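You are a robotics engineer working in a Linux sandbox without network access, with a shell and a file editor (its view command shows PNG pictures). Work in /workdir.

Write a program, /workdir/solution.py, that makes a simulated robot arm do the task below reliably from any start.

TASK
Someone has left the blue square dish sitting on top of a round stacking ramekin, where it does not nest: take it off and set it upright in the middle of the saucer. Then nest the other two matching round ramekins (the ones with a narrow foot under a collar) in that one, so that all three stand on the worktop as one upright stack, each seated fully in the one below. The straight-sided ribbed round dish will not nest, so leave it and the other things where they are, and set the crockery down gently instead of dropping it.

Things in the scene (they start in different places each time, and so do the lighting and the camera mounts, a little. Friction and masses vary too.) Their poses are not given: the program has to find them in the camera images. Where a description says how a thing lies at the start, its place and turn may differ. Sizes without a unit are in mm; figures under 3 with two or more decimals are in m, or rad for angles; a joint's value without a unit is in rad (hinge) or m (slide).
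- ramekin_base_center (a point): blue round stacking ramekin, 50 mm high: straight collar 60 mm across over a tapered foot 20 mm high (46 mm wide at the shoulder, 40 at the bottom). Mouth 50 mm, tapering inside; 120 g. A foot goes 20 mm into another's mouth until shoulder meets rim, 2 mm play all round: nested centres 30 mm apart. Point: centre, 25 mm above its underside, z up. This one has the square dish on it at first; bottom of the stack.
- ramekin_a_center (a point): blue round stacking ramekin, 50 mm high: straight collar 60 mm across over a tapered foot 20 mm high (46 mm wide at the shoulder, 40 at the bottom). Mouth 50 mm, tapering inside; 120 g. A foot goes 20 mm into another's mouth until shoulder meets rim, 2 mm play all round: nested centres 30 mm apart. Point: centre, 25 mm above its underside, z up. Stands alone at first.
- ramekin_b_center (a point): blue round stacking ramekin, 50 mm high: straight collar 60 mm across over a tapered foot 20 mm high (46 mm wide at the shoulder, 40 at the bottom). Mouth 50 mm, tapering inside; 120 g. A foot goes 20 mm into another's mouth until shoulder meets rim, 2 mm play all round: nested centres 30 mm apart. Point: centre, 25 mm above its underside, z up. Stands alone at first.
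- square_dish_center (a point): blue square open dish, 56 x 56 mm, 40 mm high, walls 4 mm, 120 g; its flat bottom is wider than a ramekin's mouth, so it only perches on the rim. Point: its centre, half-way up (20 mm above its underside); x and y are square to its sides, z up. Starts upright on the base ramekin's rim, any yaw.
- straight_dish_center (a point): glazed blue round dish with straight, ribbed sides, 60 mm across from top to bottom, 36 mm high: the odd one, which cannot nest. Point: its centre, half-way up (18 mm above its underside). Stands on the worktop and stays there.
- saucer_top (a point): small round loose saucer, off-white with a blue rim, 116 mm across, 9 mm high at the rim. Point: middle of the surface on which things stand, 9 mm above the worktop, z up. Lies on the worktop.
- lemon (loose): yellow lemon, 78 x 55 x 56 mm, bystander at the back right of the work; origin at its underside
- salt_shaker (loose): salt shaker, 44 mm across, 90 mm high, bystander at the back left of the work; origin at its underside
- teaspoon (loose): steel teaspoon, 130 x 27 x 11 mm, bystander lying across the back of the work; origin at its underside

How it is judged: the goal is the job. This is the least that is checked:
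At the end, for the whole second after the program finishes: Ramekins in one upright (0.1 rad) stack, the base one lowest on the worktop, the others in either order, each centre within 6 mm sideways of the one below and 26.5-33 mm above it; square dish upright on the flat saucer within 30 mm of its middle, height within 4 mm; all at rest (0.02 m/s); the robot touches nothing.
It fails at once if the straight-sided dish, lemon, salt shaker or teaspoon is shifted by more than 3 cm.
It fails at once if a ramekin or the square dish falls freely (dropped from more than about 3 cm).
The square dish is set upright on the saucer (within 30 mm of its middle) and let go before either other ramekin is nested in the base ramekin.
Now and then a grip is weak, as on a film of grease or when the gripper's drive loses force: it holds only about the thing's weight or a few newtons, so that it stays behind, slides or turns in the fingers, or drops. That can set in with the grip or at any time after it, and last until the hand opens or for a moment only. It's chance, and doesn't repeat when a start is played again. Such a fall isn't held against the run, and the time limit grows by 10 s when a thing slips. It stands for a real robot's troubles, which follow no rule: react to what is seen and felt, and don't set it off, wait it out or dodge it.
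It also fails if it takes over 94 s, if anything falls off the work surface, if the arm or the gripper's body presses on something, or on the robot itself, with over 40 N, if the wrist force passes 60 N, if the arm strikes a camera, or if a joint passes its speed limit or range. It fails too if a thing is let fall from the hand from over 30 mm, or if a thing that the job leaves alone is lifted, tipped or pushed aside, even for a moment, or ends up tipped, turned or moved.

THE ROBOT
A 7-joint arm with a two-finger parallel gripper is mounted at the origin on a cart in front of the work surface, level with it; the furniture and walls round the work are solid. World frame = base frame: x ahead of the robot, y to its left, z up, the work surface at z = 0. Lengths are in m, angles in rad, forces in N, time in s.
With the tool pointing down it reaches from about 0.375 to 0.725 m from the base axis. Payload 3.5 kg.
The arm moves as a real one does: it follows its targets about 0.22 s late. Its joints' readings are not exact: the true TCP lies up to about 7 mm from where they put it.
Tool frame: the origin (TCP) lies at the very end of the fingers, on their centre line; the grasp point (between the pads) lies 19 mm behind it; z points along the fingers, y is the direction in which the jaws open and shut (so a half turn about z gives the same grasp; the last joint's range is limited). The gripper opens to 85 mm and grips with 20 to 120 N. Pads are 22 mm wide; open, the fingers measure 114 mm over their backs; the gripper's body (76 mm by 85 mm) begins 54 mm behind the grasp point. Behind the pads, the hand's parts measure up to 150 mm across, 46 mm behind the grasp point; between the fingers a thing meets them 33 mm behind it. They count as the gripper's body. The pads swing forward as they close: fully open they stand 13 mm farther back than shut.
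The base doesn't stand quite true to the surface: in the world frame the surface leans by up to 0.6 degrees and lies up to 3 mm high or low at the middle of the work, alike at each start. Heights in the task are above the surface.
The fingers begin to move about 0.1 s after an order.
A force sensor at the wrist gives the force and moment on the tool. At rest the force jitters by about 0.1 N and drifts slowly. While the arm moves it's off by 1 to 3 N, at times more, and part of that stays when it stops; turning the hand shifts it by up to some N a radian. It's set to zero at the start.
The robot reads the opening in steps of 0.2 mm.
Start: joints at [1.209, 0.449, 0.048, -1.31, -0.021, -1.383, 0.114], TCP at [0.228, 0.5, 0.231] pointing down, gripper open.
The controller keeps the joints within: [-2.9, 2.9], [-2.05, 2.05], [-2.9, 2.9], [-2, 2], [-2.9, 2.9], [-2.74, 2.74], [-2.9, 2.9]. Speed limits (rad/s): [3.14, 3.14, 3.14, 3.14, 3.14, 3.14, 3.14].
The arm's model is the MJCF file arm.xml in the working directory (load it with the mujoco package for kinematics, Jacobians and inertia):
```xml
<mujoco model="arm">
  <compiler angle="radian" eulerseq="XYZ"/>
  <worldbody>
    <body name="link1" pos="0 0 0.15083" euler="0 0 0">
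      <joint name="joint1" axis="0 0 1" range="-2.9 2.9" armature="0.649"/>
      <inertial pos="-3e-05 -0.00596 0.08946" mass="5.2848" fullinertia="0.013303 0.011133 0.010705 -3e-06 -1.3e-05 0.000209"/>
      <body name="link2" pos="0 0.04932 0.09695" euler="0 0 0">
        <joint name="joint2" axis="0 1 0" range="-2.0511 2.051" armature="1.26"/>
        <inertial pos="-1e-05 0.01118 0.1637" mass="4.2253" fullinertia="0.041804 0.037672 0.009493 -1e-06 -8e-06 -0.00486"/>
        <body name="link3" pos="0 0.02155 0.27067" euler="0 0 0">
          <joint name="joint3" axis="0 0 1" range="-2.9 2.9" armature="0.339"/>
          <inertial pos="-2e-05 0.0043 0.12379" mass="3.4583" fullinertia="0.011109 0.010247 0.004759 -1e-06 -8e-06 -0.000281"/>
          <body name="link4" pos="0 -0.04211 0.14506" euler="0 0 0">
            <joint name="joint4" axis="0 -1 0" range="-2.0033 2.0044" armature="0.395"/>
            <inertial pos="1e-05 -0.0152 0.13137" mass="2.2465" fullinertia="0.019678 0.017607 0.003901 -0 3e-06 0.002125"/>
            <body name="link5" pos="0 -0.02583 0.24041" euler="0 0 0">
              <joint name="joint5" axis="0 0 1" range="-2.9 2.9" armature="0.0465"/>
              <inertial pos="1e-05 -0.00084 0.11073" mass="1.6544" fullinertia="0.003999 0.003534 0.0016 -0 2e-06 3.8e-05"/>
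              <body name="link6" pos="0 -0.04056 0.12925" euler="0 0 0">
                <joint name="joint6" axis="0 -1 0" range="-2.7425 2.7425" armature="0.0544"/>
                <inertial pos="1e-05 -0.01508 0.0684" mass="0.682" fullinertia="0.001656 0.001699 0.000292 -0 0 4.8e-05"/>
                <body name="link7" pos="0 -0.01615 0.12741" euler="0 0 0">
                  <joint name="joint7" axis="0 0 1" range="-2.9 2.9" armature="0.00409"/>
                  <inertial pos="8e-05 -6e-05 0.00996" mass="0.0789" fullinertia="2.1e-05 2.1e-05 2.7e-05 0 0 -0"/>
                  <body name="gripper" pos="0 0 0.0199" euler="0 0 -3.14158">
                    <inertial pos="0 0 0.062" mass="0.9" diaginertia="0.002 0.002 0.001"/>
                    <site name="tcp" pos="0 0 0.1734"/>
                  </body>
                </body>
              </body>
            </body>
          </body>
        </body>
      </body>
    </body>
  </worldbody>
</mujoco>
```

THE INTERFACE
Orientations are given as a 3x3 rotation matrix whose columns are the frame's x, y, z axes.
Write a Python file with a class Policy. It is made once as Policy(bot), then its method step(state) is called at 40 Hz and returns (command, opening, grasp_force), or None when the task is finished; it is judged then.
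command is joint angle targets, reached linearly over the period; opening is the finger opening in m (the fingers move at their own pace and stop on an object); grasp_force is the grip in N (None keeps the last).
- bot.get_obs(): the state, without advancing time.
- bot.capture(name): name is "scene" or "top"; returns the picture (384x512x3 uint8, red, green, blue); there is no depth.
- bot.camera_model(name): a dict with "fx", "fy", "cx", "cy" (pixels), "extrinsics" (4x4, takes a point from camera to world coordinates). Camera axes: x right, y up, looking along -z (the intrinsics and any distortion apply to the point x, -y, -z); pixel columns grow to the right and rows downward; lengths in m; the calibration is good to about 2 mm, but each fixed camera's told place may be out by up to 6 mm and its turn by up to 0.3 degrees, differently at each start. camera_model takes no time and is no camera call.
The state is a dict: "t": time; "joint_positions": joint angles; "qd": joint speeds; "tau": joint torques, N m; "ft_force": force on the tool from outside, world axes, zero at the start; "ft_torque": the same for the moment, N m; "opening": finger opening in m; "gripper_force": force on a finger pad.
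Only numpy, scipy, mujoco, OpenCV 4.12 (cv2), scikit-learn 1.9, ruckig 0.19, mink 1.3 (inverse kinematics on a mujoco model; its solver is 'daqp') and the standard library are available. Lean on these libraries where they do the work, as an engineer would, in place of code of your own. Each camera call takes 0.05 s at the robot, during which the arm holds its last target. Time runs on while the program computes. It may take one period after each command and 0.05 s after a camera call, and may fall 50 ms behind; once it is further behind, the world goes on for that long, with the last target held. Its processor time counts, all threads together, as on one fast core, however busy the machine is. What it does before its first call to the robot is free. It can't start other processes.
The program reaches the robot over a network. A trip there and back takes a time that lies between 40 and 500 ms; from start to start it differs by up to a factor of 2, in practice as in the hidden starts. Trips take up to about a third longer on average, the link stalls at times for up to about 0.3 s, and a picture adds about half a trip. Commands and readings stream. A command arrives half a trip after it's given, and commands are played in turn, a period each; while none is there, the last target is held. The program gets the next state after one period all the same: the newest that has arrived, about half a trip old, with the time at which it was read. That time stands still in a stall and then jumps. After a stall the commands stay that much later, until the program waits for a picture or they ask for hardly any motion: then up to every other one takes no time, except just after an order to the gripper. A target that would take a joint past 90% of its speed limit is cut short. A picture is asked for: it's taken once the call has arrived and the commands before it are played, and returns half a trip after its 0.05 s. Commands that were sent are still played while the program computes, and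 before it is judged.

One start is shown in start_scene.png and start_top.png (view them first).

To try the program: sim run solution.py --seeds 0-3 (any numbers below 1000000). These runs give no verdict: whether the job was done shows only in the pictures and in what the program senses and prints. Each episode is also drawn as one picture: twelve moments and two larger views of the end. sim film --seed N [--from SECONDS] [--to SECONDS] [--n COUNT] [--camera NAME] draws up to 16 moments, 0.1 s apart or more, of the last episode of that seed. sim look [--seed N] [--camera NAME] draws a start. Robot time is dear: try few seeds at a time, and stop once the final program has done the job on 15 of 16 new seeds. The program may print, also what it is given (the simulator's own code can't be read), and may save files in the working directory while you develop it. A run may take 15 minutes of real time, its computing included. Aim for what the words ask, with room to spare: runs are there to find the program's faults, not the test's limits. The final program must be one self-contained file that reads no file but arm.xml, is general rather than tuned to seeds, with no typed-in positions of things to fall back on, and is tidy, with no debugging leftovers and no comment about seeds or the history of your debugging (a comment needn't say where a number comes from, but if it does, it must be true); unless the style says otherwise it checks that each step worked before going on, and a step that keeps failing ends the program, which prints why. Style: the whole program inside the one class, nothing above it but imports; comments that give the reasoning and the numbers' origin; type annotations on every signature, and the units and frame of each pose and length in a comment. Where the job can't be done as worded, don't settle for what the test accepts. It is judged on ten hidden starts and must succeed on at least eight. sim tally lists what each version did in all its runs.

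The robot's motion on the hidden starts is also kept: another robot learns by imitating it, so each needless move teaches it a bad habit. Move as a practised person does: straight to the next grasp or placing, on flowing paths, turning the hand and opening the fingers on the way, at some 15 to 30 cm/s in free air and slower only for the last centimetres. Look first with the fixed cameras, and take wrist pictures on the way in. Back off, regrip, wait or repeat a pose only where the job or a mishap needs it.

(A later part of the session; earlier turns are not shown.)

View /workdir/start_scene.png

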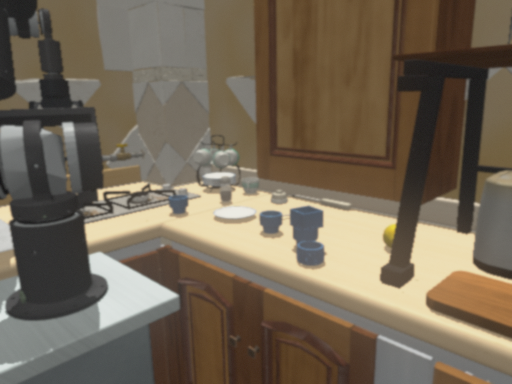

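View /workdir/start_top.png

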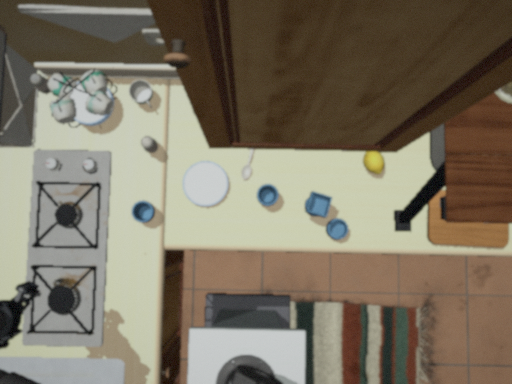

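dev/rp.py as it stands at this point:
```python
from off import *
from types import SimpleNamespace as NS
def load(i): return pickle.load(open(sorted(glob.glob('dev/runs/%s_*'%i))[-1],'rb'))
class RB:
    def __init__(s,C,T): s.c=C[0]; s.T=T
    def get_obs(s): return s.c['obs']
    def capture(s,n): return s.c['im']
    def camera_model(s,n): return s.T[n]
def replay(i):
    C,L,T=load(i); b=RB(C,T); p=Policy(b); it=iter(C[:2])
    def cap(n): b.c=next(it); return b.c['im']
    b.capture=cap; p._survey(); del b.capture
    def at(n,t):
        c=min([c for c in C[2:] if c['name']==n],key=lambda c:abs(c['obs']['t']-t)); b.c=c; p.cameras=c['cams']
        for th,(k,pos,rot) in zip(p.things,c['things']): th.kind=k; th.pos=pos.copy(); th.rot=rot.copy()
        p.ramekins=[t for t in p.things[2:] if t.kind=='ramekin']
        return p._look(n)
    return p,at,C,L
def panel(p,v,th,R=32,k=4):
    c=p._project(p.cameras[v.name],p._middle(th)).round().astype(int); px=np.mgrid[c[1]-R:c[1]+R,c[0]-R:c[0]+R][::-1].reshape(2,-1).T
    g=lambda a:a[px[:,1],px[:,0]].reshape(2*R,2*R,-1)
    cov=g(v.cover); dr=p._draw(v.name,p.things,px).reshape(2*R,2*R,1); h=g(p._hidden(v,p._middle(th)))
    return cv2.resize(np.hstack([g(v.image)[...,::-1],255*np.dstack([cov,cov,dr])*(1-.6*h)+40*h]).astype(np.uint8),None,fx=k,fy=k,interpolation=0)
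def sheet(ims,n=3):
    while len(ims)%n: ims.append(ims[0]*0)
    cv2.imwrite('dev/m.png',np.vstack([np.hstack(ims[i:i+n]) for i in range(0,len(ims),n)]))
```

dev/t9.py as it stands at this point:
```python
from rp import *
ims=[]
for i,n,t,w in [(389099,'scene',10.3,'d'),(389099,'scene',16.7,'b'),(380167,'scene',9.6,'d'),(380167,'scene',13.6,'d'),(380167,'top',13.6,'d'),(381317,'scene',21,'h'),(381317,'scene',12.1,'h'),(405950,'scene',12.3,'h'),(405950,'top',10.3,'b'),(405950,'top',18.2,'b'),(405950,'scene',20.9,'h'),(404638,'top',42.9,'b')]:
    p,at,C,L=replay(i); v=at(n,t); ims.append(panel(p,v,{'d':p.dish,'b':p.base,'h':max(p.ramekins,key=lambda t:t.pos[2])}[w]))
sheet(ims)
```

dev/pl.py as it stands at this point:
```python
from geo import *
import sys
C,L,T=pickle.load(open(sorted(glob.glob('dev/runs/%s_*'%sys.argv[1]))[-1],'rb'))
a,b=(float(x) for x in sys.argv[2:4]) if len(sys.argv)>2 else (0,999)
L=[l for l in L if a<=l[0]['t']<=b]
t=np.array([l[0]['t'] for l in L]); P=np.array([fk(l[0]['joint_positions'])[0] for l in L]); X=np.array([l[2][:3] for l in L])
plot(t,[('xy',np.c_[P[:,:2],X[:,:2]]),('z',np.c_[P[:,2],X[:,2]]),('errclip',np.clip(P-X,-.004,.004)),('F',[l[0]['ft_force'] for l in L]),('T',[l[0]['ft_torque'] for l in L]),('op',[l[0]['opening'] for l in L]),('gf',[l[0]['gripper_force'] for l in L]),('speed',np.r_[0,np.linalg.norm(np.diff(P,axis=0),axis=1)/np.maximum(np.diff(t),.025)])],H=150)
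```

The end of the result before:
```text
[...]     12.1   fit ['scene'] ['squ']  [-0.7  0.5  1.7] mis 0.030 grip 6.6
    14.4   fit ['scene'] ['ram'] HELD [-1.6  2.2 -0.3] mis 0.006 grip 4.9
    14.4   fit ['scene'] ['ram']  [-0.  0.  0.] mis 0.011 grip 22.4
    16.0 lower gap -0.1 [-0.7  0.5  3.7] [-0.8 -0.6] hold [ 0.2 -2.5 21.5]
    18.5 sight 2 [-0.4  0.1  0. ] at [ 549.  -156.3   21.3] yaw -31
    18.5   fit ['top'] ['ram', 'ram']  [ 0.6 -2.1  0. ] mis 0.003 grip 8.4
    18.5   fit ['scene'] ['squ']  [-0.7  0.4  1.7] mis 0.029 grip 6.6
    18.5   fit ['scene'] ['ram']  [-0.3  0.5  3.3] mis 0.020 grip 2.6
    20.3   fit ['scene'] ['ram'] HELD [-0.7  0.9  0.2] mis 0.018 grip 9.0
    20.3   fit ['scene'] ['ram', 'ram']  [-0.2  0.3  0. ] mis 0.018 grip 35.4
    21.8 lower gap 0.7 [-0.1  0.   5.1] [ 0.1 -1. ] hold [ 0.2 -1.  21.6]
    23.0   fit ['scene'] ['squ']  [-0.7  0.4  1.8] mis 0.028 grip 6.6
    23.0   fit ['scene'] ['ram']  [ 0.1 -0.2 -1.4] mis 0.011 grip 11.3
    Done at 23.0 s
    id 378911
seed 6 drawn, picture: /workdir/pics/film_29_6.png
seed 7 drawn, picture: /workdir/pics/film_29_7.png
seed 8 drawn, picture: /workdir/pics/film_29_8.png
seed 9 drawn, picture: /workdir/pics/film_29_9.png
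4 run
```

```bash
cd /workdir; sed -i "s/fk(l\[0\]\['joint_positions'\])/fk(l[0]['joint_positions']+DQ)/" dev/pl.py; echo "DQ=np.array([3.5, -4.5, 1.9, -3.2, 8.0, -1.9, 0.0]) * 1e-3" >> dev/geo.py; python dev/pl.py 405950 9 18; cp dev/m.png dev/m3.png; python dev/pl.py 378911 12 17;  cp dev/m.png dev/m2.png; cat > dev/t9.py <<'E'
from rp import *
ims=[]
for i,n,t,w in [(378911,'scene',14.4,'h'),(378911,'scene',20.3,'h'),(378911,'top',18.5,'b'),(405950,'scene',15.8,'h'),(405950,'scene',23.5,'h'),(405950,'top',20.7,'b')]:
    p,at,C,L=replay(i); v=at(n,t); ims.append(panel(p,v,{'d':p.dish,'b':p.base,'h':max(p.ramekins,key=lambda t:t.pos[2])}[w],R=42,k=4))
sheet(ims,2)
E
python dev/t9.py
```

View /workdir/dev/m3.png

View /workdir/dev/m2.png

View /workdir/dev/m.png

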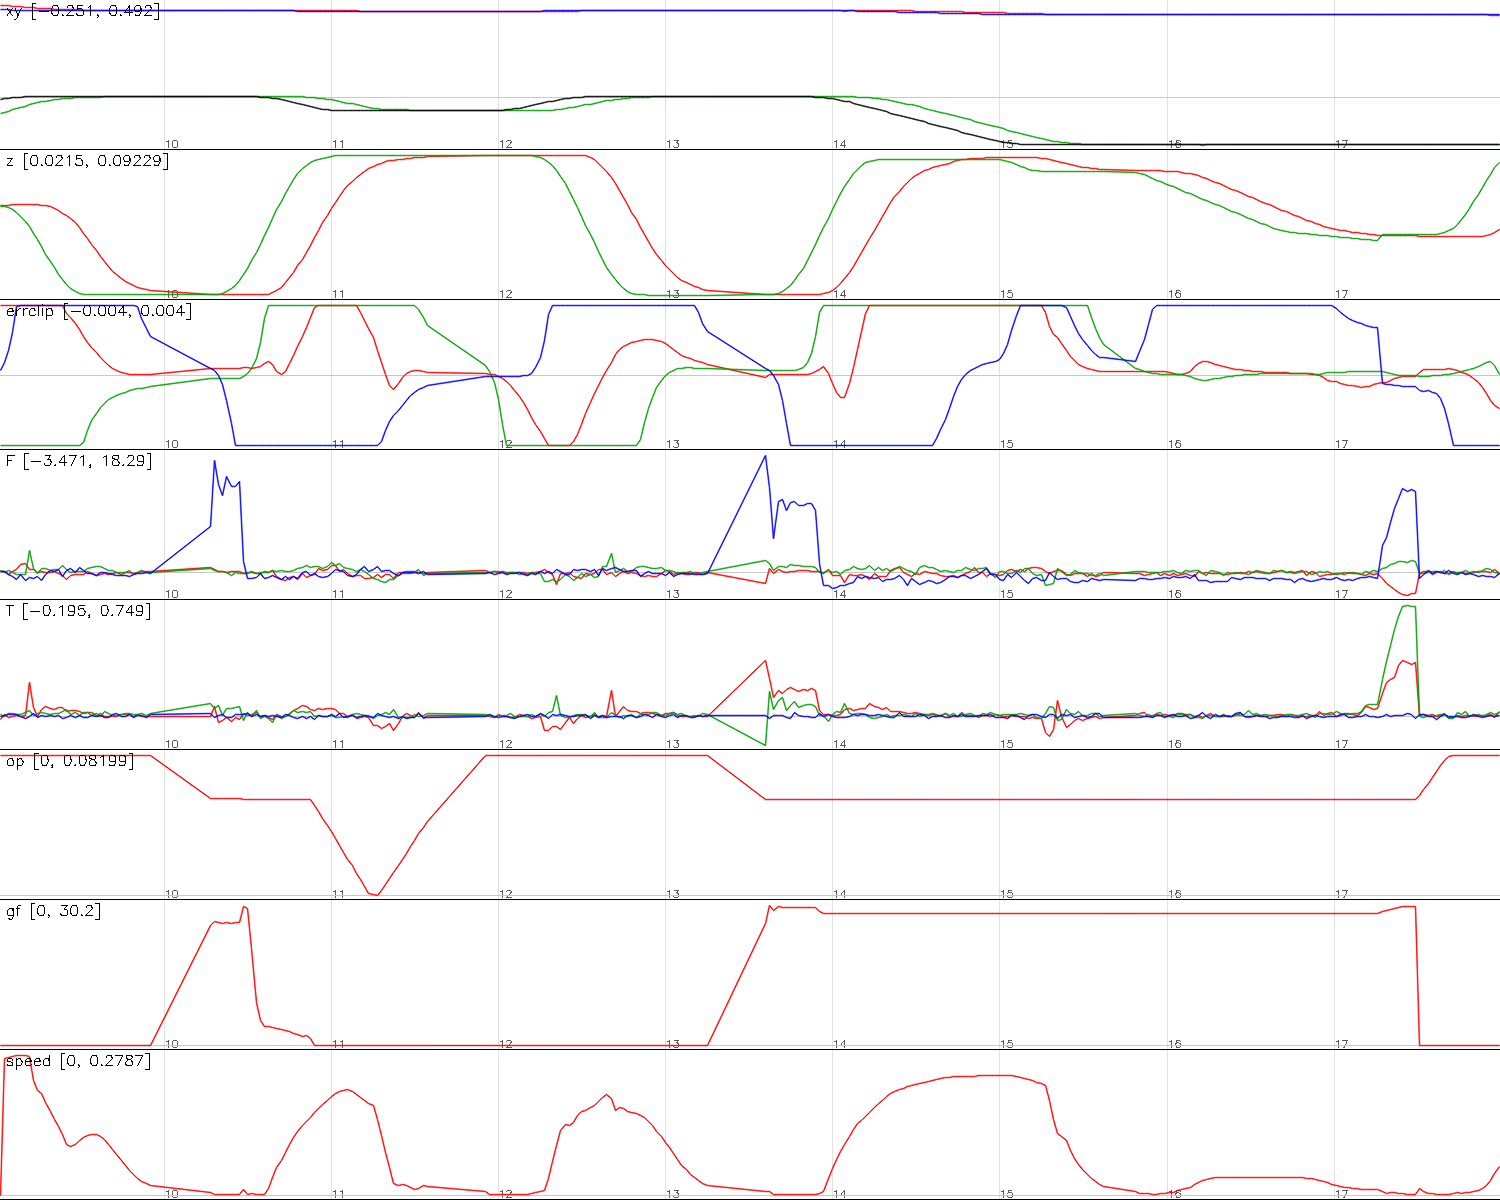

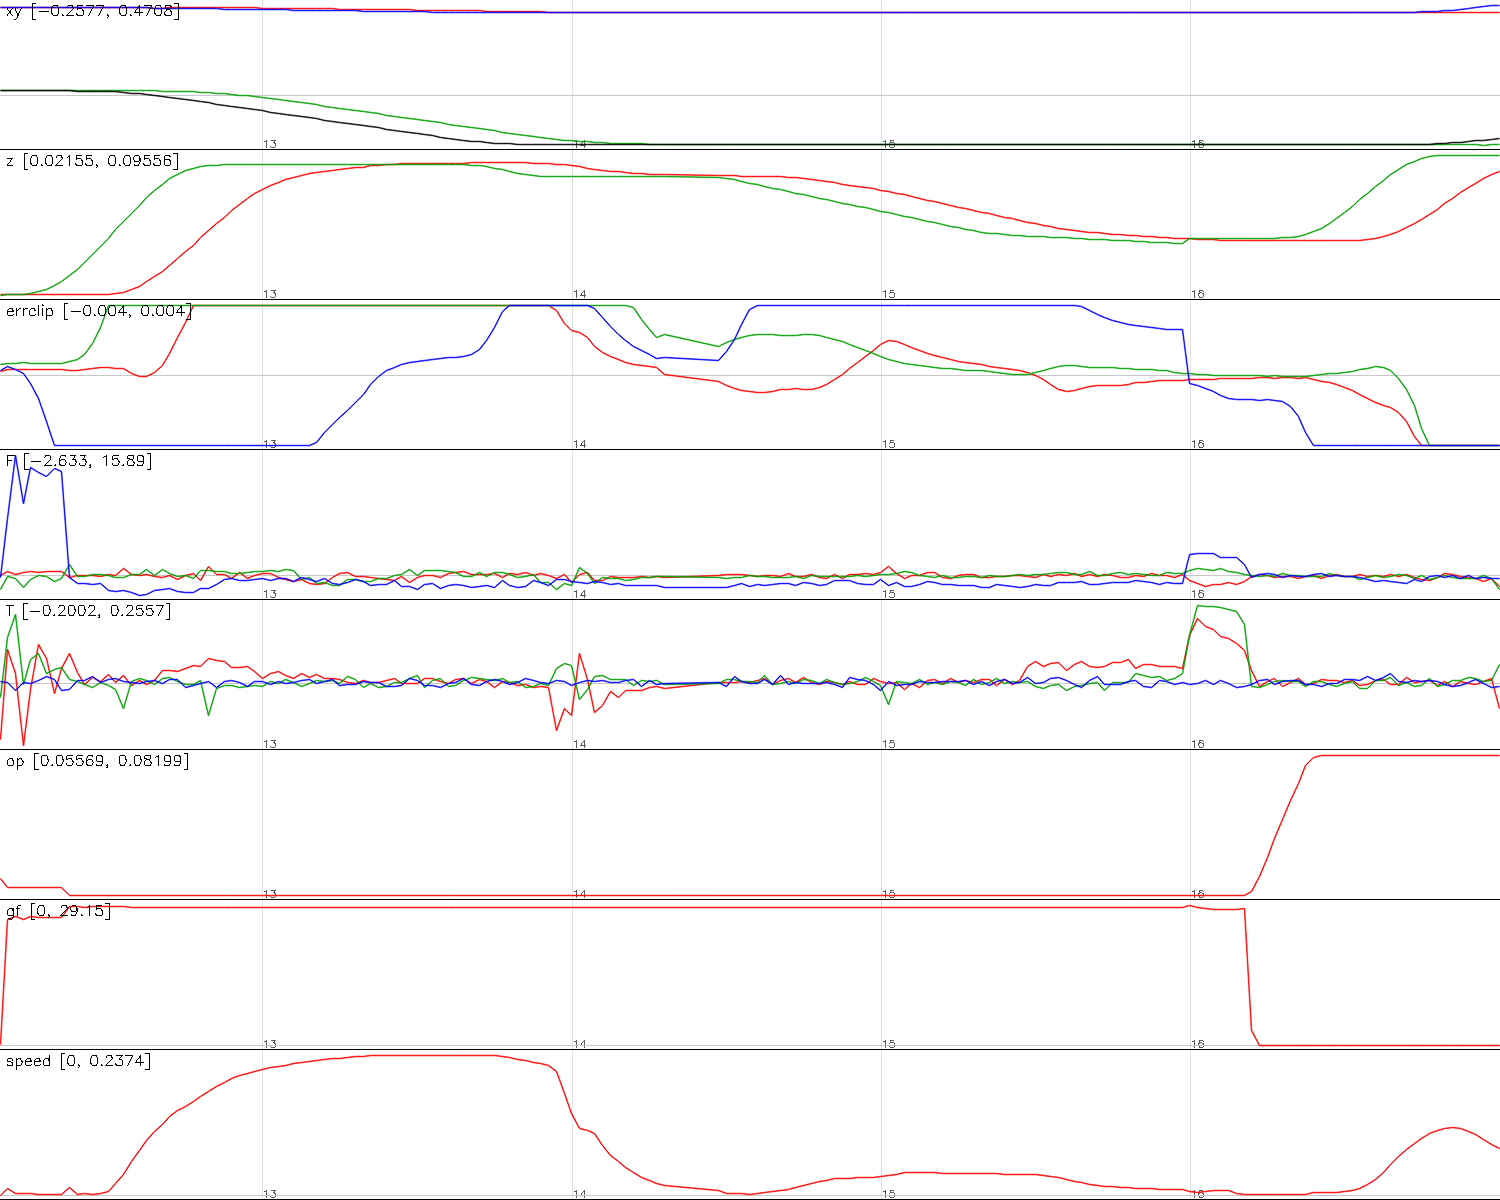

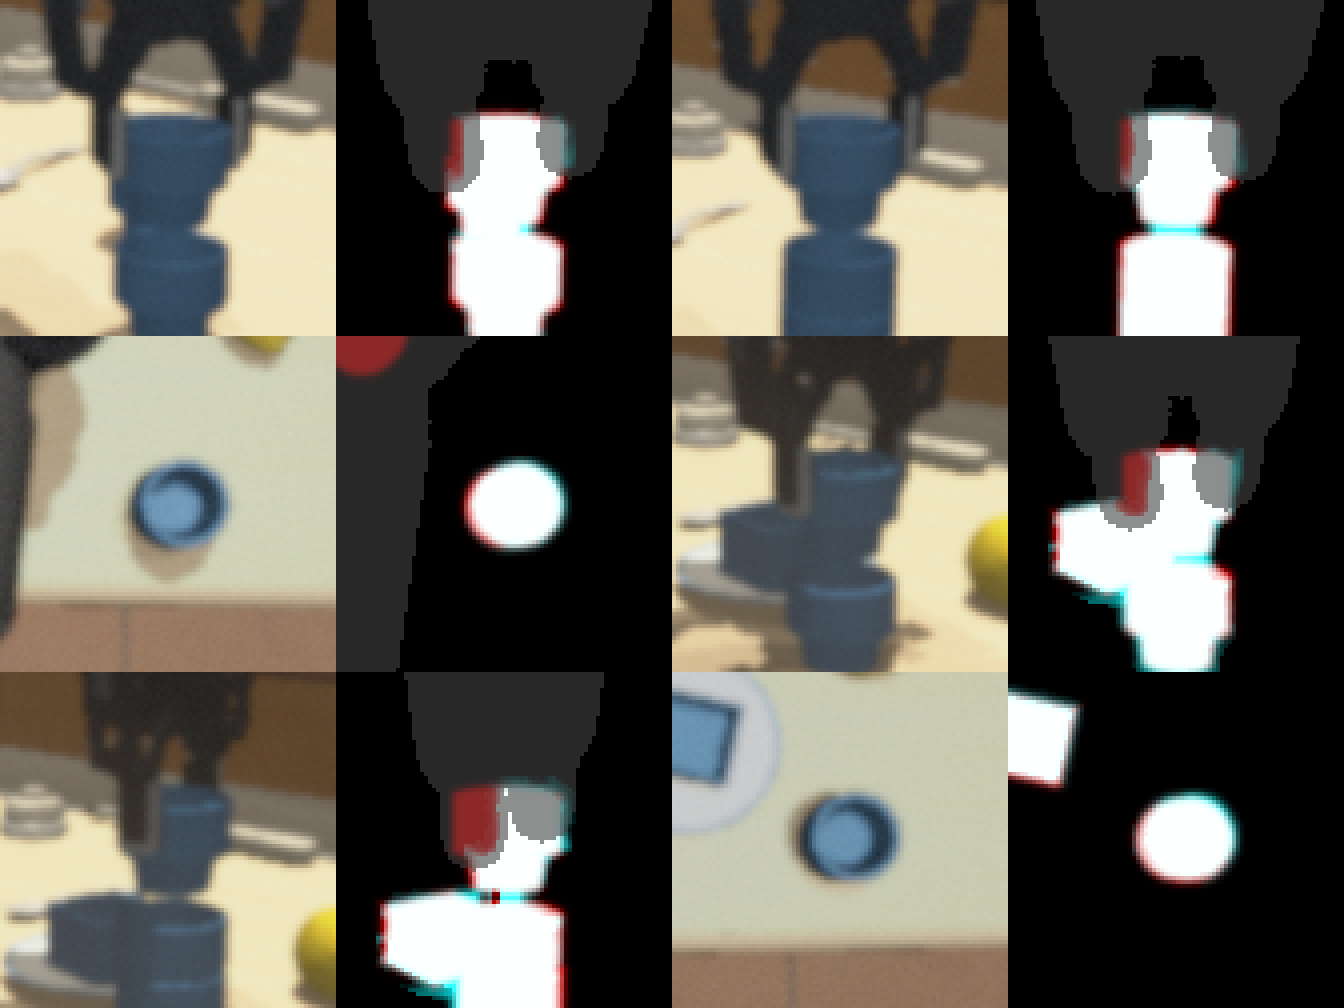

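```bash
cd /workdir; cat > dev/t12.py <<'E'
from rp import *
np.set_printoptions(precision=2,suppress=True,linewidth=220)
for f in sorted(glob.glob('dev/runs/*')):
    C,L,T=pickle.load(open(f,'rb')); op=np.array([l[3] for l in L]); o=np.array([l[0]['opening'] for l in L])*1e3
    rel=[k for k in range(1,len(L)) if op[k]>0 and op[k-1]==0]; clo=[k for k in range(1,len(L)) if op[k]==0 and op[k-1]>0]
    qd=np.abs([l[0]['qd'] for l in L]); k=qd.max(1).argmax()
    print(f[9:15],[(float(o[a+3].round(1)),float(o[min(a+25,b)].round(1)),float(o[b].round(1))) for a,b in zip(clo,rel)],L[k][0]['t'],qd[k])
C,L,T=load(405950)
for l in L:
    if 11.4<l[0]['t']<12.6: print(l[0]['t'],l[2]*1e3,l[1],l[0]['qd'])
E
python dev/t12.py
```

```text
378911 [(55.5, 55.5, 55.5), (57.0, 55.7, 55.7), (57.0, 57.0, 57.0)] 2.375 [0.85 0.   0.   0.   0.   0.   0.8 ]
380167 [(57.7, 55.7, 55.7), (58.8, 57.7, 57.7), (58.8, 57.7, 57.7)] 12.7 [0.66 0.07 0.   0.09 0.   0.02 0.68]
380167 [(57.7, 55.7, 55.7), (58.8, 57.7, 57.7), (57.7, 56.4, 56.4)] 1.45 [0.57 0.12 0.01 0.31 0.   0.43 0.48]
381317 [(55.7, 55.7, 55.7), (57.7, 57.7, 57.7), (57.5, 57.5, 57.5)] 8.0417 [0.42 0.4  0.   0.69 0.   0.28 0.18]
389099 [(58.8, 55.7, 55.7), (58.8, 55.9, 55.9), (60.1, 57.7, 57.7), (60.1, 57.7, 57.7), (58.8, 57.7, 57.7), (60.1, 57.7, 57.7)] 18.5 [0.68 0.03 0.   0.03 0.   0.01 0.65]
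389099 [(58.8, 55.7, 55.7), (58.8, 56.4, 56.4), (60.1, 57.7, 57.7)] 9.4 [0.56 0.04 0.   0.06 0.   0.03 0.51]
390986 [(58.8, 55.5, 55.5), (57.9, 57.7, 57.7), (58.8, 55.7, 55.7)] 2.0833 [0.68 0.03 0.   0.03 0.   0.02 0.93]
404638 [(55.7, 55.7, 55.7), (57.7, 57.7, 57.7), (57.7, 57.7, 57.7), (57.7, 57.7, 56.1), (55.9, 55.7, 55.7), (55.7, 55.7, 55.7)] 2.3083 [0.91 0.04 0.01 0.04 0.   0.01 0.81]
405950 [(55.7, 55.7, 55.7), (56.8, 56.8, 56.8), (56.6, 56.6, 56.6)] 2.525 [0.83 0.1  0.   0.1  0.   0.02 0.92]
405950 [(55.7, 55.5, 55.7), (56.6, 56.1, 21.0), (55.7, 55.7, 55.7), (56.4, 56.4, 56.4)] 2.45 [0.85 0.05 0.   0.04 0.   0.02 0.92]
406223 [(58.8, 55.7, 55.7), (58.8, 55.7, 55.7), (58.8, 56.6, 56.6)] 2.15 [0.71 0.08 0.   0.1  0.   0.2  0.72]
406820 [(55.7, 55.7, 55.7), (57.2, 57.2, 57.2), (55.9, 55.9, 55.9)] 2.125 [0.7  0.   0.   0.   0.   0.   0.44]
11.425 [ 456.43  -69.57   91.92 -232.89] [-0.04  0.4  -0.   -1.8  -0.01 -0.94 -1.37] [-0.02 -0.01  0.    0.02  0.    0.   -0.07]
11.45 [ 456.43  -69.57   91.92 -232.89] [-0.04  0.4  -0.   -1.8  -0.01 -0.94 -1.37] [-0.02 -0.01  0.    0.02 -0.   -0.   -0.06]
11.475 [ 456.43  -69.57   91.92 -232.89] [-0.04  0.4  -0.   -1.8  -0.01 -0.94 -1.37] [-0.02 -0.01  0.    0.01 -0.   -0.02 -0.04]
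11.5 [ 456.43  -69.57   91.92 -232.89] [-0.04  0.4  -0.   -1.8  -0.01 -0.94 -1.37] [-0.02 -0.01  0.    0.01 -0.   -0.02 -0.03]
11.525 [ 456.43  -69.57   91.92 -232.89] [-0.04  0.4  -0.   -1.8  -0.01 -0.94 -1.37] [-0.03 -0.01 -0.    0.01 -0.   -0.01 -0.03]
11.55 [ 456.43  -69.57   91.92 -232.89] [-0.04  0.4  -0.   -1.8  -0.01 -0.94 -1.37] [-0.04 -0.01  0.    0.01  0.   -0.01 -0.02]
11.575 [ 456.43  -69.55   91.92 -232.89] [-0.04  0.4  -0.   -1.8  -0.01 -0.94 -1.37] [-0.04 -0.    0.    0.   -0.   -0.01 -0.02]
11.925 [ 456.44  -69.44   91.92 -232.89] [-0.04  0.4  -0.   -1.8  -0.01 -0.94 -1.37] [-0.01  0.   -0.    0.   -0.   -0.   -0.  ]
11.95 [ 456.47  -69.15   91.92 -232.89] [-0.04  0.4  -0.   -1.8  -0.01 -0.94 -1.37] [-0. -0.  0.  0. -0.  0. -0.]
11.975 [ 456.52  -68.58   91.92 -232.89] [-0.04  0.4  -0.   -1.8  -0.01 -0.94 -1.37] [-0. -0. -0.  0.  0. -0. -0.]
12.0 [ 456.6   -67.64   91.92 -232.89] [-0.03  0.4  -0.   -1.8  -0.01 -0.94 -1.37] [-0.  0. -0. -0. -0. -0. -0.]
12.025 [ 456.73  -66.24   91.92 -232.89] [-0.03  0.4  -0.   -1.8  -0.01 -0.94 -1.37] [-0. -0.  0. -0. -0. -0.  0.]
12.05 [ 456.91  -64.3    91.92 -232.89] [-0.03  0.4  -0.   -1.81 -0.01 -0.94 -1.36] [-0. -0. -0. -0.  0.  0.  0.]
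12.075 [ 457.14  -61.8    91.92 -232.89] [-0.02  0.4  -0.   -1.81 -0.01 -0.94 -1.36] [-0. -0. -0.  0. -0. -0. -0.]
12.1 [ 457.42  -58.75   91.92 -232.89] [-0.01  0.4  -0.   -1.81 -0.01 -0.94 -1.35] [ 0.  0. -0. -0. -0. -0. -0.]
12.125 [ 457.75  -55.16   91.92 -232.89] [-0.01  0.4  -0.   -1.81 -0.01 -0.94 -1.34] [ 0. -0. -0. -0. -0. -0.  0.]
12.15 [ 458.12  -51.1    91.92 -232.89] [ 0.    0.4  -0.   -1.81 -0.01 -0.94 -1.33] [ 0. -0. -0. -0. -0.  0.  0.]
12.175 [ 458.53  -46.68   91.9  -232.89] [ 0.01  0.4  -0.   -1.81 -0.01 -0.94 -1.32] [ 0.   -0.    0.    0.   -0.    0.    0.03]
12.2 [ 458.96  -41.98   91.8  -232.89] [ 0.02  0.4  -0.   -1.81 -0.01 -0.93 -1.31] [ 0.01 -0.    0.    0.   -0.   -0.    0.05]
12.225 [ 459.41  -37.09   91.51 -232.89] [ 0.03  0.4  -0.   -1.81 -0.01 -0.93 -1.3 ] [ 0.01 -0.   -0.    0.    0.   -0.    0.07]
12.25 [ 459.87  -32.11   90.95 -232.89] [ 0.04  0.4  -0.   -1.81 -0.01 -0.93 -1.29] [ 0.01 -0.   -0.   -0.   -0.    0.    0.09]
12.275 [ 460.32  -27.13   90.03 -232.89] [ 0.05  0.4  -0.   -1.81 -0.01 -0.93 -1.28] [ 0.11  0.   -0.08 -0.    0.01  0.02  0.12]
12.3 [ 460.77  -22.25   88.66 -232.89] [ 0.07  0.4  -0.   -1.81 -0.01 -0.93 -1.27] [ 0.14 -0.01 -0.03  0.    0.   -0.03  0.15]
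12.325 [ 461.2   -17.55   86.76 -232.89] [ 0.08  0.41 -0.   -1.81 -0.01 -0.92 -1.26] [ 0.18 -0.01 -0.    0.    0.   -0.04  0.19]
12.35 [ 461.61  -13.12   84.3  -232.89] [ 0.08  0.41 -0.   -1.81 -0.01 -0.92 -1.25] [ 0.22 -0.01  0.02 -0.01  0.    0.01  0.22]
12.375 [ 461.98   -9.07   81.31 -232.89] [ 0.09  0.42 -0.   -1.81 -0.01 -0.91 -1.24] [ 0.26 -0.    0.05  0.    0.01  0.01  0.25]
12.4 [ 462.31   -5.48   77.85 -232.89] [ 0.1   0.42 -0.   -1.82 -0.01 -0.9  -1.23] [ 0.3  -0.    0.    0.    0.    0.01  0.26]
12.425 [ 462.59   -2.42   74.02 -232.89] [ 0.11  0.43 -0.   -1.82 -0.01 -0.89 -1.23] [ 0.3  -0.    0.   -0.   -0.    0.01  0.29]
12.45 [ 462.82    0.07   69.9  -232.89] [ 0.11  0.44 -0.   -1.82 -0.01 -0.88 -1.22] [ 0.33  0.    0.   -0.   -0.    0.02  0.32]
12.475 [ 463.      2.01   65.58 -232.89] [ 0.12  0.44 -0.   -1.83 -0.01 -0.87 -1.22] [ 0.35 -0.    0.   -0.01  0.    0.05  0.34]
12.5 [ 463.13    3.42   61.15 -232.89] [ 0.12  0.45 -0.   -1.83 -0.01 -0.86 -1.21] [ 0.36  0.01  0.   -0.02 -0.    0.07  0.35]
12.525 [ 463.22    4.35   56.71 -232.89] [ 0.12  0.46 -0.   -1.83 -0.01 -0.85 -1.21] [ 0.36  0.04  0.   -0.03  0.    0.1   0.35]
12.55 [ 463.27    4.92   52.26 -232.89] [ 0.12  0.47 -0.   -1.84 -0.01 -0.84 -1.21] [ 0.37  0.07 -0.   -0.04  0.    0.13  0.36]
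12.575 [ 463.3     5.22   47.84 -232.89] [ 0.12  0.47 -0.   -1.84 -0.01 -0.83 -1.21] [ 0.37  0.1  -0.   -0.05  0.    0.16  0.35]
```

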